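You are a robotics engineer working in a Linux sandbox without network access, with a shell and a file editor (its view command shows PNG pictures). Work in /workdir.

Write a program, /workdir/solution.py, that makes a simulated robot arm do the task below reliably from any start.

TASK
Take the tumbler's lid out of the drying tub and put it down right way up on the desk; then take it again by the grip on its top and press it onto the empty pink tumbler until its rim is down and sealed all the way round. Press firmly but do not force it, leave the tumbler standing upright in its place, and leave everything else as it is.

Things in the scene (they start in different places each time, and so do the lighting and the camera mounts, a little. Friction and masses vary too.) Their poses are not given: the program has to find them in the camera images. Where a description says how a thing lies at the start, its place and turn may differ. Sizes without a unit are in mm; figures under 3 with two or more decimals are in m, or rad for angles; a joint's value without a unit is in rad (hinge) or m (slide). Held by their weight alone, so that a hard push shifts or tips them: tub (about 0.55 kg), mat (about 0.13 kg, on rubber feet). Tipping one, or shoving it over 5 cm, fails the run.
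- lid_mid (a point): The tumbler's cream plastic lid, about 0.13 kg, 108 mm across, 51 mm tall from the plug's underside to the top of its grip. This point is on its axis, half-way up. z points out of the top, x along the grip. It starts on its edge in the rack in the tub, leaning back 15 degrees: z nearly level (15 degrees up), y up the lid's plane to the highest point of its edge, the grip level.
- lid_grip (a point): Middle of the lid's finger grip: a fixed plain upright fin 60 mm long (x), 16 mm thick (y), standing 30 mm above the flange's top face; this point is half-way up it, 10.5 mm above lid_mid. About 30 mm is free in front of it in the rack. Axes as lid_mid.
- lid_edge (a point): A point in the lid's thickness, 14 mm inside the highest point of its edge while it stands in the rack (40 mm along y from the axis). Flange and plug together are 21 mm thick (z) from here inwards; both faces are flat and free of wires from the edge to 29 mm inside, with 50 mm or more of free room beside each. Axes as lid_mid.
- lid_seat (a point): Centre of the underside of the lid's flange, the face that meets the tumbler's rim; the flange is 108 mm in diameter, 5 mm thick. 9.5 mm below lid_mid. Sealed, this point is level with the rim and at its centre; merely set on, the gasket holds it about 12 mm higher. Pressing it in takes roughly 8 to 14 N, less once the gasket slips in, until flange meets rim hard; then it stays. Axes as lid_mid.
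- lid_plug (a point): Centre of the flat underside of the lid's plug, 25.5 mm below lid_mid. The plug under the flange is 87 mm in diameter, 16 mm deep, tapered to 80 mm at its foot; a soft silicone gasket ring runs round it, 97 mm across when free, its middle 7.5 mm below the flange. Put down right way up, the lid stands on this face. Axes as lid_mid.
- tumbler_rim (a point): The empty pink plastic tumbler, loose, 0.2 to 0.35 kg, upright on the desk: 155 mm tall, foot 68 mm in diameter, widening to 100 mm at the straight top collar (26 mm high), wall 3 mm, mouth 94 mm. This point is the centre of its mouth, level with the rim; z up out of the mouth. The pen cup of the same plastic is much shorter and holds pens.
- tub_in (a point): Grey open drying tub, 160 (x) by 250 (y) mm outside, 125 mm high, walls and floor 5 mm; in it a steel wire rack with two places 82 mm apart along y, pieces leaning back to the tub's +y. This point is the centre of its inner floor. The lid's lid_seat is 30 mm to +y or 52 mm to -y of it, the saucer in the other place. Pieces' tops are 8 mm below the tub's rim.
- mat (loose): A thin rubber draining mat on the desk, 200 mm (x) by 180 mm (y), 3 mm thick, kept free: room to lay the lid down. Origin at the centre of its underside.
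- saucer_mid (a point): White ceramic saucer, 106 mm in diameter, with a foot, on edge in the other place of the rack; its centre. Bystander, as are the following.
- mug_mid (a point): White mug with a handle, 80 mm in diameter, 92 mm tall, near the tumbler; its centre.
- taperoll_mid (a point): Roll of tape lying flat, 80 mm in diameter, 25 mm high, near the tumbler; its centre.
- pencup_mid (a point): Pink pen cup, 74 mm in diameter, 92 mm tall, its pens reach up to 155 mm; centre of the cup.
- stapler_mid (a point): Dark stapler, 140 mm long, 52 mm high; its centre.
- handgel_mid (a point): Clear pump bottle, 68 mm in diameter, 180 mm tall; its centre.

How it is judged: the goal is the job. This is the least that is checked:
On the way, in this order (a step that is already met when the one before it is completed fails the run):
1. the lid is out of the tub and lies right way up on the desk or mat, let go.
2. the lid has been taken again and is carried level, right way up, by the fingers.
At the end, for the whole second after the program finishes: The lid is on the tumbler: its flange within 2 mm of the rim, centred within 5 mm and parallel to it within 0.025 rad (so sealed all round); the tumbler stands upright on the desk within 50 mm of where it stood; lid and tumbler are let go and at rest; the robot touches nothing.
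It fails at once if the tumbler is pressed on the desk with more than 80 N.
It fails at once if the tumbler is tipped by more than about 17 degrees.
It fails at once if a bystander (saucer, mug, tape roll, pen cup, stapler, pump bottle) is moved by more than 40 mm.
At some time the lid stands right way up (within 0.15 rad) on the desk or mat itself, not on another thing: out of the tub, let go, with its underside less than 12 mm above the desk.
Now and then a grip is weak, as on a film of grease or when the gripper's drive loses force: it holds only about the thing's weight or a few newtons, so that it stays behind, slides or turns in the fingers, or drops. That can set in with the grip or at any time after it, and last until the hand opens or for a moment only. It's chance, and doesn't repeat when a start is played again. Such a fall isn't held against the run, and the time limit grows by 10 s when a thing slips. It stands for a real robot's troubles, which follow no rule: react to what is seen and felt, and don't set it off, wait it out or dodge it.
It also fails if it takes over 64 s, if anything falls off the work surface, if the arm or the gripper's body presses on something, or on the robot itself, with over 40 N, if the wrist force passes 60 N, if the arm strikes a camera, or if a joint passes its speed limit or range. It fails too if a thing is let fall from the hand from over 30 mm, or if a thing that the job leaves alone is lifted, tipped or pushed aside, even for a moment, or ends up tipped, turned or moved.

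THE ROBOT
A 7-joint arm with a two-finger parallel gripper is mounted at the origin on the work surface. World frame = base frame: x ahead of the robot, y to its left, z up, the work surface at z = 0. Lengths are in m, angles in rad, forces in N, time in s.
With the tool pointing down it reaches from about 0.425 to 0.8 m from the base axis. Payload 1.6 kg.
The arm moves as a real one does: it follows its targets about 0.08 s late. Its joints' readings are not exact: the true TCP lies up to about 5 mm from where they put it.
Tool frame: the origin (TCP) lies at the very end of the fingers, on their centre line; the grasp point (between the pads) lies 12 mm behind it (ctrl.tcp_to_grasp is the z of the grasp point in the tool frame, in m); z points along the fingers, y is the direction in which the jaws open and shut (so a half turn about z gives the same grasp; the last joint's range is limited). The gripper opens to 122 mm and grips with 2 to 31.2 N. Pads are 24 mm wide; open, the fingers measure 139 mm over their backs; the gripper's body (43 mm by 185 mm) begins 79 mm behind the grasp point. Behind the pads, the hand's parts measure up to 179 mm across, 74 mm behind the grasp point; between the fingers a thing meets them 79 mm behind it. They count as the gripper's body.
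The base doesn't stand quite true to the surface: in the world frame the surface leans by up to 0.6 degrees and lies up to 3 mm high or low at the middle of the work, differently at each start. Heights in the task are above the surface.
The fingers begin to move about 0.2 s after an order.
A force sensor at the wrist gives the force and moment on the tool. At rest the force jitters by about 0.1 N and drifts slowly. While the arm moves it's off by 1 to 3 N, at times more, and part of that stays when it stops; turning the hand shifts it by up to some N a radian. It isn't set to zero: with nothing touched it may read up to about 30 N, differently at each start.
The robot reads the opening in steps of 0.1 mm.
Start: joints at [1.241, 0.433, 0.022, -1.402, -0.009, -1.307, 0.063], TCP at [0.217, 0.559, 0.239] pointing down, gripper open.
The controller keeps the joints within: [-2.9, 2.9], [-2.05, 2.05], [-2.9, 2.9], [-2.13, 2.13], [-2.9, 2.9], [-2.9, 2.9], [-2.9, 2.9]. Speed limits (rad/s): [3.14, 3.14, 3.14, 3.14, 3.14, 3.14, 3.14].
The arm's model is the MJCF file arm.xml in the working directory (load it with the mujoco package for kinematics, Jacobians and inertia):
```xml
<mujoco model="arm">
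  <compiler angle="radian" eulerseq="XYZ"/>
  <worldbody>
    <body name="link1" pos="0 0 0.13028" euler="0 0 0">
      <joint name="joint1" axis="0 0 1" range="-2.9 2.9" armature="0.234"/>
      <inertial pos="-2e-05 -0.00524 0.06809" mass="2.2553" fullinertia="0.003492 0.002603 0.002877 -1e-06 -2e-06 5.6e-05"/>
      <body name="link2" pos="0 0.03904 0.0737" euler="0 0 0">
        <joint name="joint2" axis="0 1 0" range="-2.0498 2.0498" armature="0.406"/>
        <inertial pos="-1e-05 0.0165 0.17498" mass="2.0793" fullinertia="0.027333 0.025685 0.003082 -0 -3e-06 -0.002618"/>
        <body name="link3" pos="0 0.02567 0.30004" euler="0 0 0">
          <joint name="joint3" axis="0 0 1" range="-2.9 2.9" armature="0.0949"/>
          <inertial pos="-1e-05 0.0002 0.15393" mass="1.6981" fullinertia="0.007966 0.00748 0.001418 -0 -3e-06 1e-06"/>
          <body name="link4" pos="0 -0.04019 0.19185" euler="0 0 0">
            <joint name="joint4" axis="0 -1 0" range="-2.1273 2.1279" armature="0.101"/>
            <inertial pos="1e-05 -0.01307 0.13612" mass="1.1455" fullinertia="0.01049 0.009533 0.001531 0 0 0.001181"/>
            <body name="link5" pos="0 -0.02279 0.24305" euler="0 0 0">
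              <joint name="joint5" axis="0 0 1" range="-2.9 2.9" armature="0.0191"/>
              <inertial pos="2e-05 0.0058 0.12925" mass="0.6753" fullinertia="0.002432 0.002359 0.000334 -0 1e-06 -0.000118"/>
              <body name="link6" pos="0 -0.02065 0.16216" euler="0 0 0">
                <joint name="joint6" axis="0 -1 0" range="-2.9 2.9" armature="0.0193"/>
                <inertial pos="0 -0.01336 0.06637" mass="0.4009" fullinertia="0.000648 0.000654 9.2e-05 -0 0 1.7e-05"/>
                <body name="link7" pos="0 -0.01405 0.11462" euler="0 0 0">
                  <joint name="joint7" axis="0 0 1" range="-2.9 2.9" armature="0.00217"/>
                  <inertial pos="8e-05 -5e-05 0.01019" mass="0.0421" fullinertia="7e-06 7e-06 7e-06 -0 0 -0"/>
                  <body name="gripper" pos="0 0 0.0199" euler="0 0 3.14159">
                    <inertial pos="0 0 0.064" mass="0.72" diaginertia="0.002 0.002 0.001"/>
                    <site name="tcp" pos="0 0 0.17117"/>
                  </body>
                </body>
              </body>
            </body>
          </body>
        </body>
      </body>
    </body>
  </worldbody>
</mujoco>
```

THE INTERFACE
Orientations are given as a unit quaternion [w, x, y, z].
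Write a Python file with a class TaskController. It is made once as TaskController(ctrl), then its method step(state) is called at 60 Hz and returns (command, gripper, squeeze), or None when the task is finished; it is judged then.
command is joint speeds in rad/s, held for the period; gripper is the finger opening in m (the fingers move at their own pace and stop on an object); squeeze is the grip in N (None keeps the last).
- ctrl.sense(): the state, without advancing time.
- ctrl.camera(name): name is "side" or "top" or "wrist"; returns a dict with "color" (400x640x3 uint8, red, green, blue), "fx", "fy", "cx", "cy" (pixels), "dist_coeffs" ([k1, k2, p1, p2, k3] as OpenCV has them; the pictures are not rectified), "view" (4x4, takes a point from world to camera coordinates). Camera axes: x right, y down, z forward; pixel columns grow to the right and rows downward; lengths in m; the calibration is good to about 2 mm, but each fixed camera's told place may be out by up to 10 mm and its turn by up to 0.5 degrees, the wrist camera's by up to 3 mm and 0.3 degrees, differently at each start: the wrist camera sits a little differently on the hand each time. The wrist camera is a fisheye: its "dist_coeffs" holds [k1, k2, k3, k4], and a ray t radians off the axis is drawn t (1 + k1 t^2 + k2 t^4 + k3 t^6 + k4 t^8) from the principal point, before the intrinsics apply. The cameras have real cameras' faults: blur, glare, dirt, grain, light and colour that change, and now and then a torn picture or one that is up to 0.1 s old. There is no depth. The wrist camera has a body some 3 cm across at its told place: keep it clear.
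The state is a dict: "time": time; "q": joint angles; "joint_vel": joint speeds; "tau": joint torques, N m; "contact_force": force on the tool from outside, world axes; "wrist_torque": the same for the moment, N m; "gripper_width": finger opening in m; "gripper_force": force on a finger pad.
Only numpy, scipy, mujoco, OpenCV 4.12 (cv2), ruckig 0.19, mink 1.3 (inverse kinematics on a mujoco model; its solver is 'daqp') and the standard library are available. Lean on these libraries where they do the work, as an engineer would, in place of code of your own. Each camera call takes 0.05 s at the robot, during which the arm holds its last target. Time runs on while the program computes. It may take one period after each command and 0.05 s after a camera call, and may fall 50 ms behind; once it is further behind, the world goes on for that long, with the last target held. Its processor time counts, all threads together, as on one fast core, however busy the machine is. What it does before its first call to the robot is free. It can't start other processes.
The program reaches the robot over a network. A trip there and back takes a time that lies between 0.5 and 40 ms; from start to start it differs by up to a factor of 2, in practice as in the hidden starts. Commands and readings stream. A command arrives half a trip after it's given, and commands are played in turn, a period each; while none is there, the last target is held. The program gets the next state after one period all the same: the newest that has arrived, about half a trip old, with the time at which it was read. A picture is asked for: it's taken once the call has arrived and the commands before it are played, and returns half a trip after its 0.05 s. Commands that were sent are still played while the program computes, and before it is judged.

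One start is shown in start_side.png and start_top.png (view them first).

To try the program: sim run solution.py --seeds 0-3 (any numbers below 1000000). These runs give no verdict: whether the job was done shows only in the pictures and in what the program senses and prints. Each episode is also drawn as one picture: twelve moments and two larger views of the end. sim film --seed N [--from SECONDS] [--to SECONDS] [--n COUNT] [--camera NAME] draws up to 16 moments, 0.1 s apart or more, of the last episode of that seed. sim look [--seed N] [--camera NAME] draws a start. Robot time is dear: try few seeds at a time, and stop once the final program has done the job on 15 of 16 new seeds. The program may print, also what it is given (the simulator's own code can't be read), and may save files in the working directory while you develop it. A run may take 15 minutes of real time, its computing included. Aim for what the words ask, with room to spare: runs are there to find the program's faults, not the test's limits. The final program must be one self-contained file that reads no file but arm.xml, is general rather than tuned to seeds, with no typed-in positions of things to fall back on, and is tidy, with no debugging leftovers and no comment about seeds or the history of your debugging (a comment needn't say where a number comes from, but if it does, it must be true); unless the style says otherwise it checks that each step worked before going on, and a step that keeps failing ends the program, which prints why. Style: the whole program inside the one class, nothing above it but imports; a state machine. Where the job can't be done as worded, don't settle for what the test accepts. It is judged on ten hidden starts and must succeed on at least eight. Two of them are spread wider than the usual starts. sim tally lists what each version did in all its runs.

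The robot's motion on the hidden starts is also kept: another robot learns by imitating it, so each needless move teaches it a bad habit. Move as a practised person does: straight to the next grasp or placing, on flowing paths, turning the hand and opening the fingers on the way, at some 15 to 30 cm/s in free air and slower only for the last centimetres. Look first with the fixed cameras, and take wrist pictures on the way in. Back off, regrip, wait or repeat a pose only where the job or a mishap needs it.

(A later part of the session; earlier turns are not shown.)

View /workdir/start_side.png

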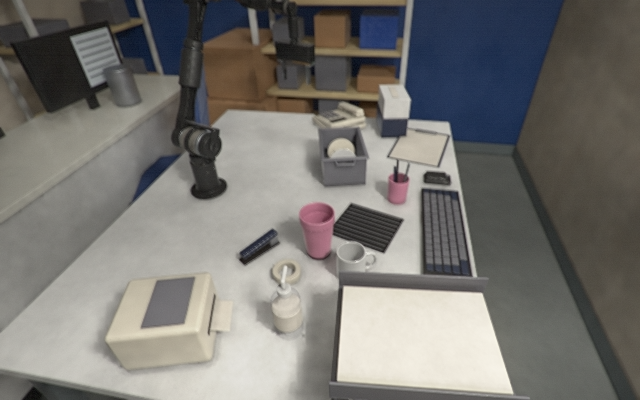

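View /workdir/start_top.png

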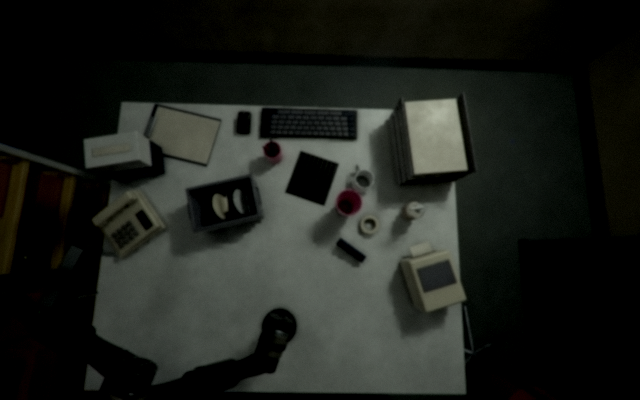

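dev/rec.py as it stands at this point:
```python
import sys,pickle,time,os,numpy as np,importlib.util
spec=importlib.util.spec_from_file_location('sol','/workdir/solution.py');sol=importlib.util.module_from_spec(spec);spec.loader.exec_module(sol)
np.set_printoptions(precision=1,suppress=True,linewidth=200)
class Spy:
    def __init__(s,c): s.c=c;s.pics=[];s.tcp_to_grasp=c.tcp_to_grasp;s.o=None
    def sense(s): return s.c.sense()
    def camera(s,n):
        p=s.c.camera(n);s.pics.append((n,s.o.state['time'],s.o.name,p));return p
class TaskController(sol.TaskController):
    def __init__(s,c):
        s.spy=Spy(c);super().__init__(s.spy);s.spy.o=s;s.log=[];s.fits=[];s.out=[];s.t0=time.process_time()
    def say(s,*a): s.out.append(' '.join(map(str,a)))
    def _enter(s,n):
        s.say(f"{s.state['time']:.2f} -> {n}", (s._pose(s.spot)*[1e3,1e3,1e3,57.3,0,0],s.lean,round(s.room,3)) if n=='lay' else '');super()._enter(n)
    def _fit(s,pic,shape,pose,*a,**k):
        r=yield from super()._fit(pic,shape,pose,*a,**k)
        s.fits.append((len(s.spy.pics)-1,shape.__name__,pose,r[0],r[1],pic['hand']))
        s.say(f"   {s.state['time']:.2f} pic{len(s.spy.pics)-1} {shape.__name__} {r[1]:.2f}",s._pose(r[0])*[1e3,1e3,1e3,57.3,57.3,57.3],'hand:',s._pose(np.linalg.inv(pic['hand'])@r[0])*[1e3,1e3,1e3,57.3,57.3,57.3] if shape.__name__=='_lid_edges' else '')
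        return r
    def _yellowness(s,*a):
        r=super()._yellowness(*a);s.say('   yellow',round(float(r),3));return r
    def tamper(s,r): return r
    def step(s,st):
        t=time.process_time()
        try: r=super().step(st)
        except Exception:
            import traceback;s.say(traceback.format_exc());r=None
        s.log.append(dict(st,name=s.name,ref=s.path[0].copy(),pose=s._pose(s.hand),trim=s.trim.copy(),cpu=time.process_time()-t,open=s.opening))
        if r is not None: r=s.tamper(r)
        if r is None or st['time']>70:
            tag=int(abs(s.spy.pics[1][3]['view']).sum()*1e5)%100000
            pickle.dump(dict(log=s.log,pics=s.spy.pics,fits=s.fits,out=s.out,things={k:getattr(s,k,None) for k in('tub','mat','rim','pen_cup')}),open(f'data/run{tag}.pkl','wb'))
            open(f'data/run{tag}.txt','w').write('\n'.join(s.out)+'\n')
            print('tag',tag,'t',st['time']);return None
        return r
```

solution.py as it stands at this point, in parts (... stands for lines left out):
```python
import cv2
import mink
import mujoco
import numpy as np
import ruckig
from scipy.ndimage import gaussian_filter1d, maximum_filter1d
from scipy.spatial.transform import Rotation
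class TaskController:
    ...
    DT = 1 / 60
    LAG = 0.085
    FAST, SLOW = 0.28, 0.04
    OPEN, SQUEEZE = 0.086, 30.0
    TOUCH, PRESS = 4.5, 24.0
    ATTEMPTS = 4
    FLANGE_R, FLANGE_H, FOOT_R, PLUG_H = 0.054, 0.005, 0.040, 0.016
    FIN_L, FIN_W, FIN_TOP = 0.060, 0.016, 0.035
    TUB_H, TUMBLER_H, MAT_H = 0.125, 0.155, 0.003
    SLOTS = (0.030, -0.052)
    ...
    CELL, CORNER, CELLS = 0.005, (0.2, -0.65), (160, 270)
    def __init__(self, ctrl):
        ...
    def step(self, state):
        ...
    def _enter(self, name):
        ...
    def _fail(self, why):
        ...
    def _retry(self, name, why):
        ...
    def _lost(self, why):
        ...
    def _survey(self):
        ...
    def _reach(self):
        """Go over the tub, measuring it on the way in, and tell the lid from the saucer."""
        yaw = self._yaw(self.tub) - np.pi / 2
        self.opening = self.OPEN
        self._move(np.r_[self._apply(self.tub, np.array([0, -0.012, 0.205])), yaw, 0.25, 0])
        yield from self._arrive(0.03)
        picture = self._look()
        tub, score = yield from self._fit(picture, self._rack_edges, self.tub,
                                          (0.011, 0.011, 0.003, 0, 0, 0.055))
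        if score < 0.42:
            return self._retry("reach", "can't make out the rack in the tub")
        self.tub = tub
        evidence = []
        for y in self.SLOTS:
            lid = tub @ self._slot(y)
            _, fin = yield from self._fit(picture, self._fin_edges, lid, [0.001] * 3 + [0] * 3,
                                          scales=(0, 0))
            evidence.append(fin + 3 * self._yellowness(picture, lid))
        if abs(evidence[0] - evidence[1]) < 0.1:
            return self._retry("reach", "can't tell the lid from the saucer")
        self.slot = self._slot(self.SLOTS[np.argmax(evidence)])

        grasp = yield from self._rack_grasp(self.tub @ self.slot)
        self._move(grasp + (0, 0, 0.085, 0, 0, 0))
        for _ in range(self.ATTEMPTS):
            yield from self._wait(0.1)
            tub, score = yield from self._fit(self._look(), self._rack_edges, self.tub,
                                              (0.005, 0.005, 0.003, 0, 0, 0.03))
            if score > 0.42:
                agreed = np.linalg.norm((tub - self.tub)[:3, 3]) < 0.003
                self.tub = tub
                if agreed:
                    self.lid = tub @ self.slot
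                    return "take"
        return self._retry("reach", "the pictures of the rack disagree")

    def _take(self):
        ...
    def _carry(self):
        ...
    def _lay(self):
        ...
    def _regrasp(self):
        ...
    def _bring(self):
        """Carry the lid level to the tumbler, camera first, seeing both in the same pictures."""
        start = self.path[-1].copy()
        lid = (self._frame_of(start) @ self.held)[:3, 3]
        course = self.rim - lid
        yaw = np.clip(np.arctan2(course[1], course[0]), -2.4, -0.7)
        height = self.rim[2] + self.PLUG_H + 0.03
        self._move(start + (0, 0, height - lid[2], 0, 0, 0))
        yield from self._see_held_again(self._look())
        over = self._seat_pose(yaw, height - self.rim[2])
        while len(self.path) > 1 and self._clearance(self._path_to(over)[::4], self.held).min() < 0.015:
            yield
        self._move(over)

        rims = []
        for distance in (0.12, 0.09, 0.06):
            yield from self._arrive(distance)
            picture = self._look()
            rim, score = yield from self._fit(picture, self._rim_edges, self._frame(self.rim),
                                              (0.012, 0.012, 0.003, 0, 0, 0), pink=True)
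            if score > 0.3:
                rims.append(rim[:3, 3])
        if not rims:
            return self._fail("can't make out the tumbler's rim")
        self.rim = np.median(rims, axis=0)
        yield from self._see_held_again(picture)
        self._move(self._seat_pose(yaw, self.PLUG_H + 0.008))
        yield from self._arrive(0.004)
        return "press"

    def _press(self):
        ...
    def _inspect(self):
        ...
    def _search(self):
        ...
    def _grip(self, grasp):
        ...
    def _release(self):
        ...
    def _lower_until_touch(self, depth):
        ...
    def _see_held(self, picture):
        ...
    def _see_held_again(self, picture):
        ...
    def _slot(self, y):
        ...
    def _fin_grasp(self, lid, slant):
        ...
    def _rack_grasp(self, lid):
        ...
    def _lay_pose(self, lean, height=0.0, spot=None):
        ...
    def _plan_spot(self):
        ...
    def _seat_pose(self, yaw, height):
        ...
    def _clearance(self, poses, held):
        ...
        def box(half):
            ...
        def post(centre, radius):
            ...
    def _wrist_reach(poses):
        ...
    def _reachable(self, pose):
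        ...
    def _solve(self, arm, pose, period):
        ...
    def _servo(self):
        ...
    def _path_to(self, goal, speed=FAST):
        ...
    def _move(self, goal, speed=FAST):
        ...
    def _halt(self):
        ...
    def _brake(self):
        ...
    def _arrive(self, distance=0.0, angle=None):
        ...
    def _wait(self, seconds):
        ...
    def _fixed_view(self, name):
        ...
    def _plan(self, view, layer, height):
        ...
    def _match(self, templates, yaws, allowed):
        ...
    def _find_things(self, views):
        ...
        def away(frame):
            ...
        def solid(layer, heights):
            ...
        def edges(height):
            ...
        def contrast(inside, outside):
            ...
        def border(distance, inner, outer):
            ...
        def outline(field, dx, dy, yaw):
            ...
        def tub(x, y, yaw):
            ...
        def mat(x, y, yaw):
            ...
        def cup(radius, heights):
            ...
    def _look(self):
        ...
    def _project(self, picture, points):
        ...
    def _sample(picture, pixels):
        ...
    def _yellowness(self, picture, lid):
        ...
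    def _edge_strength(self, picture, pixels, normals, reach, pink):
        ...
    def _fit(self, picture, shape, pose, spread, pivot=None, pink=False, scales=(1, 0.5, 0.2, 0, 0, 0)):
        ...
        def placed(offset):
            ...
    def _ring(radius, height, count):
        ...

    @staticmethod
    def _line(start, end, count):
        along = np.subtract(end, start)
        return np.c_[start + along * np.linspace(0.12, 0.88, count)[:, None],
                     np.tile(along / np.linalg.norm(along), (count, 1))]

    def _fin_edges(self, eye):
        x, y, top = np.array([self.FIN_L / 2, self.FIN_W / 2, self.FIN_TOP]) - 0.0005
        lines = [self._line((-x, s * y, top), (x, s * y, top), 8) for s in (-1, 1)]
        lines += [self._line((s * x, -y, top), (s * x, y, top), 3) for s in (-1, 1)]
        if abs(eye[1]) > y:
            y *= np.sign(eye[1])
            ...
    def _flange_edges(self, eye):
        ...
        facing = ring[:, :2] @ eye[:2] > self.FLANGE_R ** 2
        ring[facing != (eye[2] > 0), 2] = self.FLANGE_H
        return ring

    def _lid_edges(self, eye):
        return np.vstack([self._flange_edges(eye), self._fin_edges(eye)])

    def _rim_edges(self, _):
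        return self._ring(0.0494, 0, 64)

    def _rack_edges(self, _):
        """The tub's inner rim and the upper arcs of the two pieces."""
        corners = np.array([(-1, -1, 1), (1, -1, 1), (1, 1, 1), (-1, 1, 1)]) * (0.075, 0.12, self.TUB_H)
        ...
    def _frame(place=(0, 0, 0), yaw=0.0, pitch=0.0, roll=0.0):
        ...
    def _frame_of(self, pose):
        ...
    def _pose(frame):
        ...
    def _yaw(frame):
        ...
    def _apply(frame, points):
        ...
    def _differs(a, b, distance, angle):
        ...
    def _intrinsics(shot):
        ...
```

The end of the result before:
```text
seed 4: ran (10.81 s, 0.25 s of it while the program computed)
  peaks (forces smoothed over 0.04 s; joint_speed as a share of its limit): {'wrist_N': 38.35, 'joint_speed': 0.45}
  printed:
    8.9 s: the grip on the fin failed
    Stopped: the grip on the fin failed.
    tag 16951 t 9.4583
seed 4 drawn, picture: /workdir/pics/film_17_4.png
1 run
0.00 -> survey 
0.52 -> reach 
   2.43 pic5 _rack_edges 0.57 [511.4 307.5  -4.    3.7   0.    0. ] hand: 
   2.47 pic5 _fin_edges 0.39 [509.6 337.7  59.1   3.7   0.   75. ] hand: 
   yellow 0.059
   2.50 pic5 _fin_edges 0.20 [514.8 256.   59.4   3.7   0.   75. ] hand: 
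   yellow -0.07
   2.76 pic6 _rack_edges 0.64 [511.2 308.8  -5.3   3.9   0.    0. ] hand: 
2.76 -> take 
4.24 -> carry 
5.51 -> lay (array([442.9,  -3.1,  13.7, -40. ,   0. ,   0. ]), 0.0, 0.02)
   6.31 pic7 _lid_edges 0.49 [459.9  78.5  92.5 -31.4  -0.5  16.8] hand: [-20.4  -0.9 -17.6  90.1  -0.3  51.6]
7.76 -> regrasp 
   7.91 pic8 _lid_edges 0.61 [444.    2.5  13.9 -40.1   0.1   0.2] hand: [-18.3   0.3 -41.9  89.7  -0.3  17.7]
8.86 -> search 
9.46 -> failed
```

```bash
cd /workdir; cat > dev/tr.py <<'E'
import sys,pickle,numpy as np
np.set_printoptions(precision=1,suppress=True,linewidth=220,floatmode='fixed')
D=pickle.load(open(f'data/run{sys.argv[1]}.pkl','rb'));a,b,n=float(sys.argv[2]),float(sys.argv[3]),int(sys.argv[4])
L=[l for l in D['log'] if a<=l['time']<=b];k=np.array([1e3]*3+[57.3]*3)
for l in L[::n]: print(f"{l['time']:.2f} {l['name'][:5]}",l['pose']*k,'e',(l['pose']-l['ref'])*k,'F',l['contact_force']-L[0]['contact_force'],'M',(l['wrist_torque']-L[0]['wrist_torque'])*10,f"w{l['gripper_width']*1e3:.1f} g{l['gripper_force']:.0f} tz{l['trim'][2]*1e3:.1f}")
c=np.array([l['cpu'] for l in D['log']]);print('cpu',np.percentile(c*1e3,[50,90,99]),np.sort(c)[-6:]*1e3)
E
cat > dev/pic.py <<'E'
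import sys,pickle,numpy as np,cv2
sys.path.insert(0,'.');import solution
class C: tcp_to_grasp=-.0115
s=solution.TaskController(C());out=[]
for arg in sys.argv[1:]:
  tag,_,sel=arg.partition(':')
  D=pickle.load(open(f'data/run{tag}.pkl','rb'))
  for i,(n,t,st,p) in enumerate(D['pics']):
    if (sel and str(i) not in sel.split(',')) or (not sel and (n!='wrist' or i<5)): continue
    im=p['color'][...,::-1].copy()
    for j,sh,g,T,sc,h in D['fits']:
        if j==i and sh!='_fin_edges' and n=='wrist' and hasattr(s,sh):
            e=getattr(s,sh)(s._apply(np.linalg.inv(T),np.linalg.inv(p['view'])[:3,3]))
            for u in s._project(p,s._apply(T,e[:,:3])):
                if 0<u[0]<639 and 0<u[1]<399: im[int(u[1]+.5),int(u[0]+.5)]=(0,0,255) if sh!='_rim_edges' else (0,255,0)
    im=im[:360,80:560].copy();cv2.putText(im,f'{tag} {i} {t:.1f} {st}',(5,15),0,.5,(0,255,255),1);out.append(im)
while len(out)%4: out.append(out[0]*0)
cv2.imwrite('m.png',np.vstack([np.hstack(out[i:i+4]) for i in range(0,len(out),4)]))
E
python dev/tr.py 16951 3 9.5 5; python dev/pic.py 16951
```

View /workdir/m.png

```text
3.01 take [510.3 312.0 178.4 -84.5  20.5   1.0] e [-1.3  0.1 20.5  1.4 -2.0  1.0] F [0.0 0.0 0.0] M [0.0 0.0 0.0] w86.0 g0 tz-2.7
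3.09 take [511.0 312.0 166.1 -85.0  22.5   1.0] e [-0.0 -1.6 16.2  1.1 -1.2  1.0] F [ 0.3 -0.5 -0.9] M [ 0.5 -0.6 -0.3] w86.0 g0 tz-3.5
3.17 take [512.7 310.1 157.0 -85.6  23.6   1.0] e [ 1.8 -4.0 15.0  0.5 -0.4  1.0] F [ 1.0 -0.3  1.2] M [ 0.2 -0.7 -0.2] w86.0 g0 tz-4.5
3.26 take [514.0 309.7 148.2 -85.9  24.0   0.9] e [ 3.1 -4.4 17.6  0.2  0.0  0.9] F [ 1.5 -1.0  0.7] M [ 0.3 -1.1 -0.3] w86.0 g0 tz-5.2
3.34 take [512.5 312.6 135.3 -85.9  24.2   0.6] e [ 1.7 -1.5 18.0  0.2  0.2  0.6] F [ 1.4 -1.1  1.3] M [ 0.2 -0.5 -0.1] w86.0 g0 tz-5.5
3.42 take [509.9 316.4 120.2 -85.7  24.3   0.4] e [-0.9  2.3 16.2  0.4  0.3  0.4] F [ 2.8 -1.2 -0.1] M [ 0.1 -0.8 -0.2] w86.0 g0 tz-5.8
3.51 take [507.7 319.7 105.8 -85.5  24.3   0.2] e [-3.1  5.6 15.1  0.6  0.3  0.2] F [-0.6  1.4  2.0] M [ 1.5 -0.2 -0.0] w86.0 g0 tz-5.9
3.59 take [508.9 317.7  91.5 -85.7  24.2   0.1] e [-2.0  3.6 13.5  0.4  0.2  0.1] F [1.3 0.6 1.1] M [ 0.3 -0.6 -0.3] w86.0 g0 tz-6.0
3.67 take [510.3 315.4  78.2 -86.0  24.2   0.0] e [-0.6  1.3  9.4  0.1  0.2  0.0] F [-0.5 -0.1 -0.5] M [ 0.3 -0.7 -0.2] w86.0 g0 tz-6.0
3.76 take [511.2 313.3  68.4 -86.3  24.1  -0.1] e [ 0.3 -0.8  3.1 -0.2  0.1 -0.1] F [0.3 0.5 0.2] M [ 0.4 -0.5 -0.1] w86.0 g0 tz-5.9
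3.84 take [512.3 311.5  64.4 -86.5  24.1  -0.1] e [ 1.5 -2.6 -0.4 -0.4  0.1 -0.1] F [0.1 0.1 0.9] M [ 0.4 -0.5 -0.2] w86.0 g0 tz-5.7
3.92 take [514.3 311.0  64.3 -86.5  24.1   0.3] e [ 3.4 -3.1 -0.4 -0.4  0.1  0.3] F [ 0.4 -0.1  0.4] M [ 0.4 -0.5  0.0] w86.0 g0 tz-5.4
4.01 take [513.4 312.1  64.2 -86.4  24.1   0.2] e [ 2.5 -2.0 -0.6 -0.3  0.1  0.2] F [ 0.2 -0.8 -0.1] M [ 0.1 -0.4 -0.1] w86.0 g0 tz-5.3
4.09 take [511.0 313.7  64.3 -86.2  24.1  -0.0] e [ 0.1 -0.4 -0.5 -0.1  0.1 -0.0] F [ 0.4 -0.2  0.3] M [ 0.5 -0.3 -0.4] w83.8 g0 tz-5.1
4.17 take [509.7 315.2  64.1 -86.0  24.0  -0.1] e [-1.2  1.1 -0.7  0.1  0.0 -0.1] F [ 0.3 -0.9  0.7] M [ 0.4 -0.2 -0.1] w70.9 g0 tz-4.9
4.26 carry [509.9 316.1  64.3 -86.1  23.9  -0.0] e [-1.0  2.0 -0.5  0.0 -0.1 -0.0] F [ 1.3 -1.0  1.3] M [-1.1 -1.4 -0.4] w59.8 g30 tz-4.7
4.34 carry [509.6 315.8  64.3 -86.6  24.0  -0.3] e [-1.3  1.5 -2.1 -0.5 -0.0 -0.3] F [1.5 0.1 0.5] M [ 1.5 -2.0 -1.1] w59.8 g30 tz-4.6
4.42 carry [509.1 315.4  64.4 -86.3  23.9  -0.4] e [-1.8  0.3 -8.2 -0.2 -0.1 -0.4] F [2.3 0.5 1.5] M [ 2.4 -3.0 -1.5] w59.8 g30 tz-4.3
4.51 carry [505.5 314.5  66.8 -86.2  23.8  -0.9] e [ -5.2  -2.0 -18.2  -0.1  -0.2  -0.9] F [ 0.8  1.3 -3.0] M [ 1.1 -0.5 -0.1] w59.8 g30 tz-3.9
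4.59 carry [502.7 315.5  78.3 -86.1  23.7  -1.3] e [ -7.8  -3.3 -25.1   0.0  -0.3  -1.3] F [-0.4  0.2 -2.4] M [-1.5  0.3  0.4] w59.8 g30 tz-3.6
4.67 carry [505.5 318.0  98.5 -86.0  23.8  -0.8] e [ -4.9  -3.4 -27.3   0.1  -0.2  -0.8] F [ 1.8  0.6 -1.2] M [-0.7 -0.8 -0.3] w59.8 g30 tz-3.4
4.76 carry [507.8 320.4 121.6 -86.0  23.8  -0.3] e [ -2.4  -3.7 -27.4   0.1  -0.2  -0.3] F [ 1.5 -1.4 -0.0] M [-1.0 -1.0 -0.4] w59.8 g30 tz-3.3
4.84 carry [507.3 322.9 145.4 -86.0  23.8  -0.4] e [ -2.8  -4.0 -25.9   0.1  -0.2  -0.4] F [1.9 0.4 1.3] M [-0.8 -0.9 -0.2] w59.8 g30 tz-3.2
4.92 carry [505.6 325.5 168.1 -85.9  23.8  -0.5] e [ -4.2  -3.3 -21.9   0.2  -0.1  -0.5] F [ 0.0  0.2 -0.1] M [-1.0 -0.6 -0.2] w59.8 g30 tz-3.2
5.01 carry [505.6 328.3 187.7 -85.9  23.7  -0.4] e [ -3.5   1.0 -14.8   0.7   0.5  -0.4] F [ 0.1  0.4 -0.4] M [-0.3 -1.0 -0.2] w59.8 g30 tz-3.0
5.09 carry [504.3 328.1 201.0 -86.2  23.1  -0.3] e [-3.0  8.6 -8.0  1.5  1.7 -0.3] F [ 0.7  2.0 -0.3] M [ 0.1 -0.8 -0.2] w59.8 g30 tz-2.9
5.17 carry [502.7 320.6 208.0 -87.3  21.2  -0.4] e [-1.6 15.7 -2.6  2.3  3.2 -0.4] F [ 0.2  1.0 -0.7] M [ 0.2 -0.1 -0.1] w59.8 g30 tz-2.9
5.26 carry [503.4 307.3 212.6 -89.1  18.2   0.1] e [ 3.1 22.4  1.9  3.2  4.7  0.1] F [ 2.6  0.2 -0.1] M [ 1.0 -0.9 -0.5] w59.8 g30 tz-2.9
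5.34 carry [498.9 287.7 213.5 -91.7  13.8  -0.1] e [ 3.2 25.6  2.9  3.5  5.4 -0.1] F [-1.3 -0.2 -1.0] M [ 0.7  0.5 -0.3] w59.8 g30 tz-2.9
5.42 carry [493.9 266.8 213.7 -94.7   9.0  -0.2] e [ 2.8 27.5  3.0  3.5  5.8 -0.2] F [ 0.1 -0.5 -1.6] M [ 1.1 -0.1 -0.6] w59.8 g30 tz-3.0
5.51 lay [488.3 245.8 213.8 -98.0   4.2  -0.4] e [ 1.8 29.3  3.2  3.3  6.1 -0.4] F [ 0.7  1.4 -1.6] M [ 2.5  0.3 -0.7] w59.8 g30 tz-3.0
5.59 lay [ 483.9  222.5  214.0 -101.1   -0.9   -0.4] e [ 2.1 28.9  4.3  3.2  6.1 -0.3] F [ 2.0  1.6 -1.3] M [ 3.0 -0.0 -0.9] w59.8 g30 tz-3.1
5.67 lay [ 479.3  199.9  216.3 -104.2   -5.8   -0.1] e [ 2.1 29.2 11.8  3.1  6.4 -0.1] F [ 1.0 -0.5  1.2] M [ 3.4  0.5 -1.0] w59.8 g30 tz-3.1
5.76 lay [ 477.4  178.9  212.2 -107.2  -10.4    0.4] e [ 4.8 31.0 18.9  3.0  6.9  0.4] F [ 3.6 -0.1  0.1] M [ 4.7 -1.8 -1.1] w59.8 g30 tz-3.2
5.84 lay [ 472.0  157.8  201.4 -110.3  -15.4    0.3] e [ 3.9 32.9 25.5  3.0  7.0  0.3] F [-1.1  0.3 -0.3] M [ 5.0  0.2 -1.7] w59.8 g30 tz-3.3
5.92 lay [ 468.3  135.3  184.1 -113.3  -20.5    0.4] e [ 4.9 33.2 30.2  2.9  7.0  0.4] F [ 0.3 -1.6 -1.8] M [ 5.3 -1.1 -1.6] w59.8 g30 tz-3.4
6.01 lay [ 464.1  113.1  161.8 -116.4  -25.6    0.4] e [ 5.3 33.9 31.2  2.9  7.1  0.4] F [ 1.2 -1.6 -1.7] M [ 6.4 -1.6 -1.9] w59.8 g30 tz-3.5
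6.09 lay [ 460.0   90.5  137.8 -119.4  -30.7    0.3] e [ 5.8 34.2 30.6  2.9  7.1  0.3] F [ 1.3  0.8 -2.2] M [ 6.9 -2.1 -2.0] w59.8 g30 tz-3.5
6.22 lay [ 454.0   55.7   99.7 -123.9  -38.3    0.1] e [ 4.3 21.2 14.6  1.3  4.5  0.2] F [ 4.0 -0.5 -6.4] M [ 7.9 -5.2 -0.9] w59.8 g30 tz-3.6
6.31 lay [ 452.2   36.3   93.0 -125.8  -41.6    0.5] e [ 6.1 19.8 25.7  1.8  5.2  0.5] F [ 0.9 -2.6  3.0] M [ 3.2 -1.7 -1.5] w59.8 g30 tz-3.9
6.39 lay [ 446.3   25.5   69.7 -127.0  -44.9   -0.7] e [ 2.5 20.9 13.9  2.0  4.6 -0.7] F [ 1.1  2.1 -7.9] M [14.1 -4.8 -4.3] w59.8 g30 tz-4.0
6.47 lay [ 443.0   11.2   58.6 -129.3  -48.1   -0.1] e [ 0.4 12.4  8.5  0.6  2.6 -0.1] F [ 1.0 -1.2 -4.2] M [ 8.8 -4.6 -2.7] w59.8 g30 tz-4.2
6.56 lay [ 442.3    0.3   52.2 -130.7  -49.7    0.1] e [-0.0  2.8  5.1 -0.6  1.3  0.1] F [ 1.5 -0.2 -4.0] M [ 8.9 -4.8 -2.7] w59.8 g30 tz-4.6
6.64 lay [ 442.9   -3.4   49.4 -131.1  -50.5    0.6] e [ 0.6 -0.8  5.7 -1.1  0.5  0.6] F [ 1.7 -1.1 -2.7] M [ 8.2 -5.0 -2.1] w59.8 g30 tz-5.3
6.72 lay [ 442.7   -1.9   45.9 -130.5  -51.0    0.4] e [ 0.4  0.7  5.4 -0.5  0.1  0.4] F [ 0.9 -0.2 -2.6] M [ 7.8 -4.6 -2.5] w59.8 g30 tz-5.8
6.81 lay [ 443.1   -0.6   42.4 -130.1  -51.3    0.4] e [0.0 0.0 0.0 0.0 0.0 0.0] F [1.9 1.0 1.9] M [ 6.2 -3.3 -2.5] w59.8 g30 tz-6.1
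6.89 lay [ 443.6   -1.0   42.6 -129.2  -51.4   -0.2] e [ 0.5 -0.4  0.2  0.8 -0.1 -0.6] F [1.2 0.7 2.0] M [ 6.1 -1.2 -3.6] w59.8 g30 tz-6.1
6.97 lay [ 443.5   -0.9   42.6 -129.5  -51.4    0.0] e [ 0.4 -0.2  0.2  0.6 -0.2 -0.4] F [1.2 0.1 1.4] M [ 6.0 -1.8 -3.1] w59.8 g30 tz-6.1
7.06 lay [ 444.1   -1.4   42.0 -130.5  -51.4    0.9] e [ 1.0 -0.8 -0.4 -0.4 -0.2  0.5] F [ 1.9 -1.3 -0.1] M [ 5.5 -3.5 -1.4] w64.1 g0 tz-6.1
7.14 lay [ 444.2   -1.7   42.1 -130.5  -51.3    0.8] e [ 1.1 -1.1 -0.4 -0.5 -0.2  0.5] F [ 2.1 -0.8 -1.8] M [ 6.7 -3.9 -2.1] w78.0 g0 tz-6.1
7.22 lay [ 444.3   -2.1   41.8 -130.1  -51.3    0.5] e [ 1.2 -1.5 -1.2 -0.1 -1.1  0.2] F [ 1.8 -0.9  0.1] M [ 5.3 -3.0 -1.7] w84.7 g1 tz-5.9
7.31 lay [ 444.5   -2.6   41.3 -129.7  -50.6    0.4] e [ 1.4 -2.0 -3.4  0.3 -3.4  0.1] F [4.3 0.0 4.5] M [ 2.3  0.3 -1.5] w85.7 g3 tz-5.7
7.39 lay [ 444.1   -3.0   41.5 -129.5  -47.8    0.3] e [ 1.0 -2.4 -6.2  0.5 -5.7  0.0] F [ 2.7 -1.5  1.3] M [ 3.2 -1.6 -0.4] w86.0 g1 tz-5.6
7.47 lay [ 441.3   -0.8   41.8 -130.3  -42.7   -0.0] e [-1.9 -0.2 -9.9 -0.2 -7.5 -0.3] F [ 0.6  1.2 -1.0] M [ 7.1 -2.8 -2.7] w86.0 g0 tz-5.5
7.56 lay [ 441.2    0.5   45.9 -129.8  -35.9   -0.3] e [ -1.9   1.1 -10.5   0.2  -8.5  -0.5] F [ 1.9  1.0 -0.6] M [ 6.8 -2.8 -2.1] w86.0 g0 tz-5.4
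7.64 lay [ 441.3   -0.7   51.9 -129.8  -28.3   -0.3] e [-1.8 -0.1 -9.0  0.3 -8.8 -0.5] F [1.3 1.0 0.4] M [ 5.2 -1.9 -1.7] w86.0 g0 tz-5.3
7.72 lay [ 441.1   -1.2   57.3 -129.8  -20.5   -0.4] e [-2.0 -0.6 -8.0  0.3 -8.4 -0.5] F [ 2.1 -0.6  0.2] M [ 4.5 -1.2 -1.4] w86.0 g0 tz-5.2
7.86 regra [ 438.9   -9.6   65.8 -130.7  -11.8   -0.3] e [-4.2 -9.0 -2.9 -0.7 -5.7 -0.3] F [ 0.8 -1.4  2.7] M [ 2.7  0.8 -1.3] w86.0 g0 tz-5.1
7.94 regra [ 440.3   -5.6   65.9 -130.5   -6.7   -0.4] e [-2.8 -5.0 -5.0 -0.4 -4.5 -0.5] F [ 1.5  4.1 -1.5] M [ 6.2 -0.6 -1.2] w86.0 g0 tz-4.9
8.03 regra [ 439.1   -1.3   68.6 -130.0   -3.0   -0.6] e [-4.1 -0.9 -1.2  0.1 -2.6 -0.6] F [0.8 0.3 0.7] M [ 3.7  0.2 -0.9] w86.0 g0 tz-4.7
8.11 regra [ 439.2   -1.5   68.3 -129.9   -1.0   -0.5] e [-4.1 -1.6  5.4  0.2 -1.0 -0.5] F [ 0.3 -0.8  0.5] M [ 3.0  0.5 -0.8] w86.0 g0 tz-4.3
8.19 regra [ 440.7   -4.2   64.1 -130.3   -0.1   -0.2] e [-2.9 -5.2 11.5 -0.2 -0.1 -0.2] F [ 0.9 -1.9  0.9] M [ 2.8  0.4 -0.8] w86.0 g0 tz-4.2
8.28 regra [ 442.2   -5.4   55.5 -130.7    0.1   -0.0] e [-1.6 -7.2 13.0 -0.6  0.1 -0.0] F [ 1.4 -0.9  0.5] M [ 2.2 -0.1 -0.8] w86.0 g0 tz-4.5
8.36 regra [ 443.1   -0.5   45.1 -130.2    0.3   -0.2] e [-0.9 -2.9  8.9 -0.1  0.3 -0.2] F [ 1.0  0.9 -0.2] M [ 3.1  0.2 -0.9] w86.0 g0 tz-4.8
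8.44 regra [ 444.6    3.9   37.8 -129.7    0.4   -0.1] e [ 0.5  1.4  3.3  0.4  0.4 -0.1] F [ 0.6 -0.4 -0.4] M [ 2.8  0.1 -0.6] w86.0 g0 tz-5.3
8.53 regra [ 444.7    5.0   36.6 -129.3    0.3   -0.0] e [ 0.6  2.5  2.2  0.8  0.3 -0.0] F [ 0.3 -0.6 11.1] M [ 5.8  4.3 -0.5] w86.0 g6 tz-5.9
8.61 regra [ 444.6    4.9   36.6 -129.4    0.2    0.0] e [0.6 2.4 2.2 0.7 0.2 0.0] F [ 0.5  0.2 14.8] M [ 7.4  6.2 -0.1] w86.0 g7 tz-6.6
8.69 regra [ 444.6    4.8   36.5 -129.5    0.2    0.0] e [0.6 2.3 2.1 0.6 0.2 0.0] F [ 0.5  0.9 18.1] M [9.3 7.8 0.1] w86.0 g9 tz-7.3
8.78 regra [ 442.2    6.0   36.3 -130.2    0.1   -0.4] e [-1.8  3.5  1.9 -0.1  0.1 -0.4] F [-5.2  5.0 27.0] M [14.8 16.3 -0.6] w79.5 g13 tz-8.0
8.86 searc [ 443.6    5.5   36.4 -130.2    0.1   -0.1] e [-0.5  3.0  1.9 -0.1  0.1 -0.1] F [-2.2  1.1 23.3] M [10.2 13.5 -0.7] w65.0 g19 tz-8.6
8.94 searc [ 445.6    4.0   36.4 -130.5    0.2    0.1] e [ 1.6  1.5  2.0 -0.4  0.2  0.1] F [-0.7  1.1 26.2] M [10.8 12.0 -0.9] w59.8 g47 tz-9.3
9.03 searc [ 445.6    4.0   36.4 -130.5    0.2    0.1] e [ 1.6  1.5  1.9 -0.4  0.2  0.1] F [-1.9  2.8 29.9] M [14.8 14.7 -0.9] w59.8 g47 tz-9.9
9.11 searc [ 445.7    3.9   36.3 -130.5    0.2    0.1] e [ 1.6  1.4  1.9 -0.4  0.2  0.1] F [-2.0  3.5 32.4] M [17.2 16.1 -1.2] w59.8 g48 tz-10.6
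9.19 searc [ 445.7    3.9   36.3 -130.5    0.2    0.0] e [ 1.6  1.4  1.9 -0.4  0.2  0.0] F [-2.9  4.2 34.1] M [18.9 17.7 -1.6] w59.8 g48 tz-11.2
9.28 searc [ 445.7    3.9   36.3 -130.5    0.2    0.0] e [ 1.7  1.4  1.8 -0.4  0.2  0.0] F [-3.4  4.7 35.8] M [20.2 19.3 -2.0] w59.8 g48 tz-11.8
9.36 searc [ 445.7    3.9   36.2 -130.5    0.2   -0.0] e [ 1.7  1.4  1.8 -0.4  0.2 -0.0] F [-3.9  5.1 37.4] M [21.6 20.8 -2.5] w59.8 g48 tz-12.0
9.44 searc [ 445.7    3.9   36.2 -130.5    0.2   -0.0] e [ 1.7  1.4  1.8 -0.3  0.2 -0.0] F [-3.8  5.6 36.9] M [22.1 20.4 -3.0] w59.8 g48 tz-12.0
cpu [0.0 1.4 4.4] [  4.5   4.7   6.7   8.1  10.2 366.5]
```

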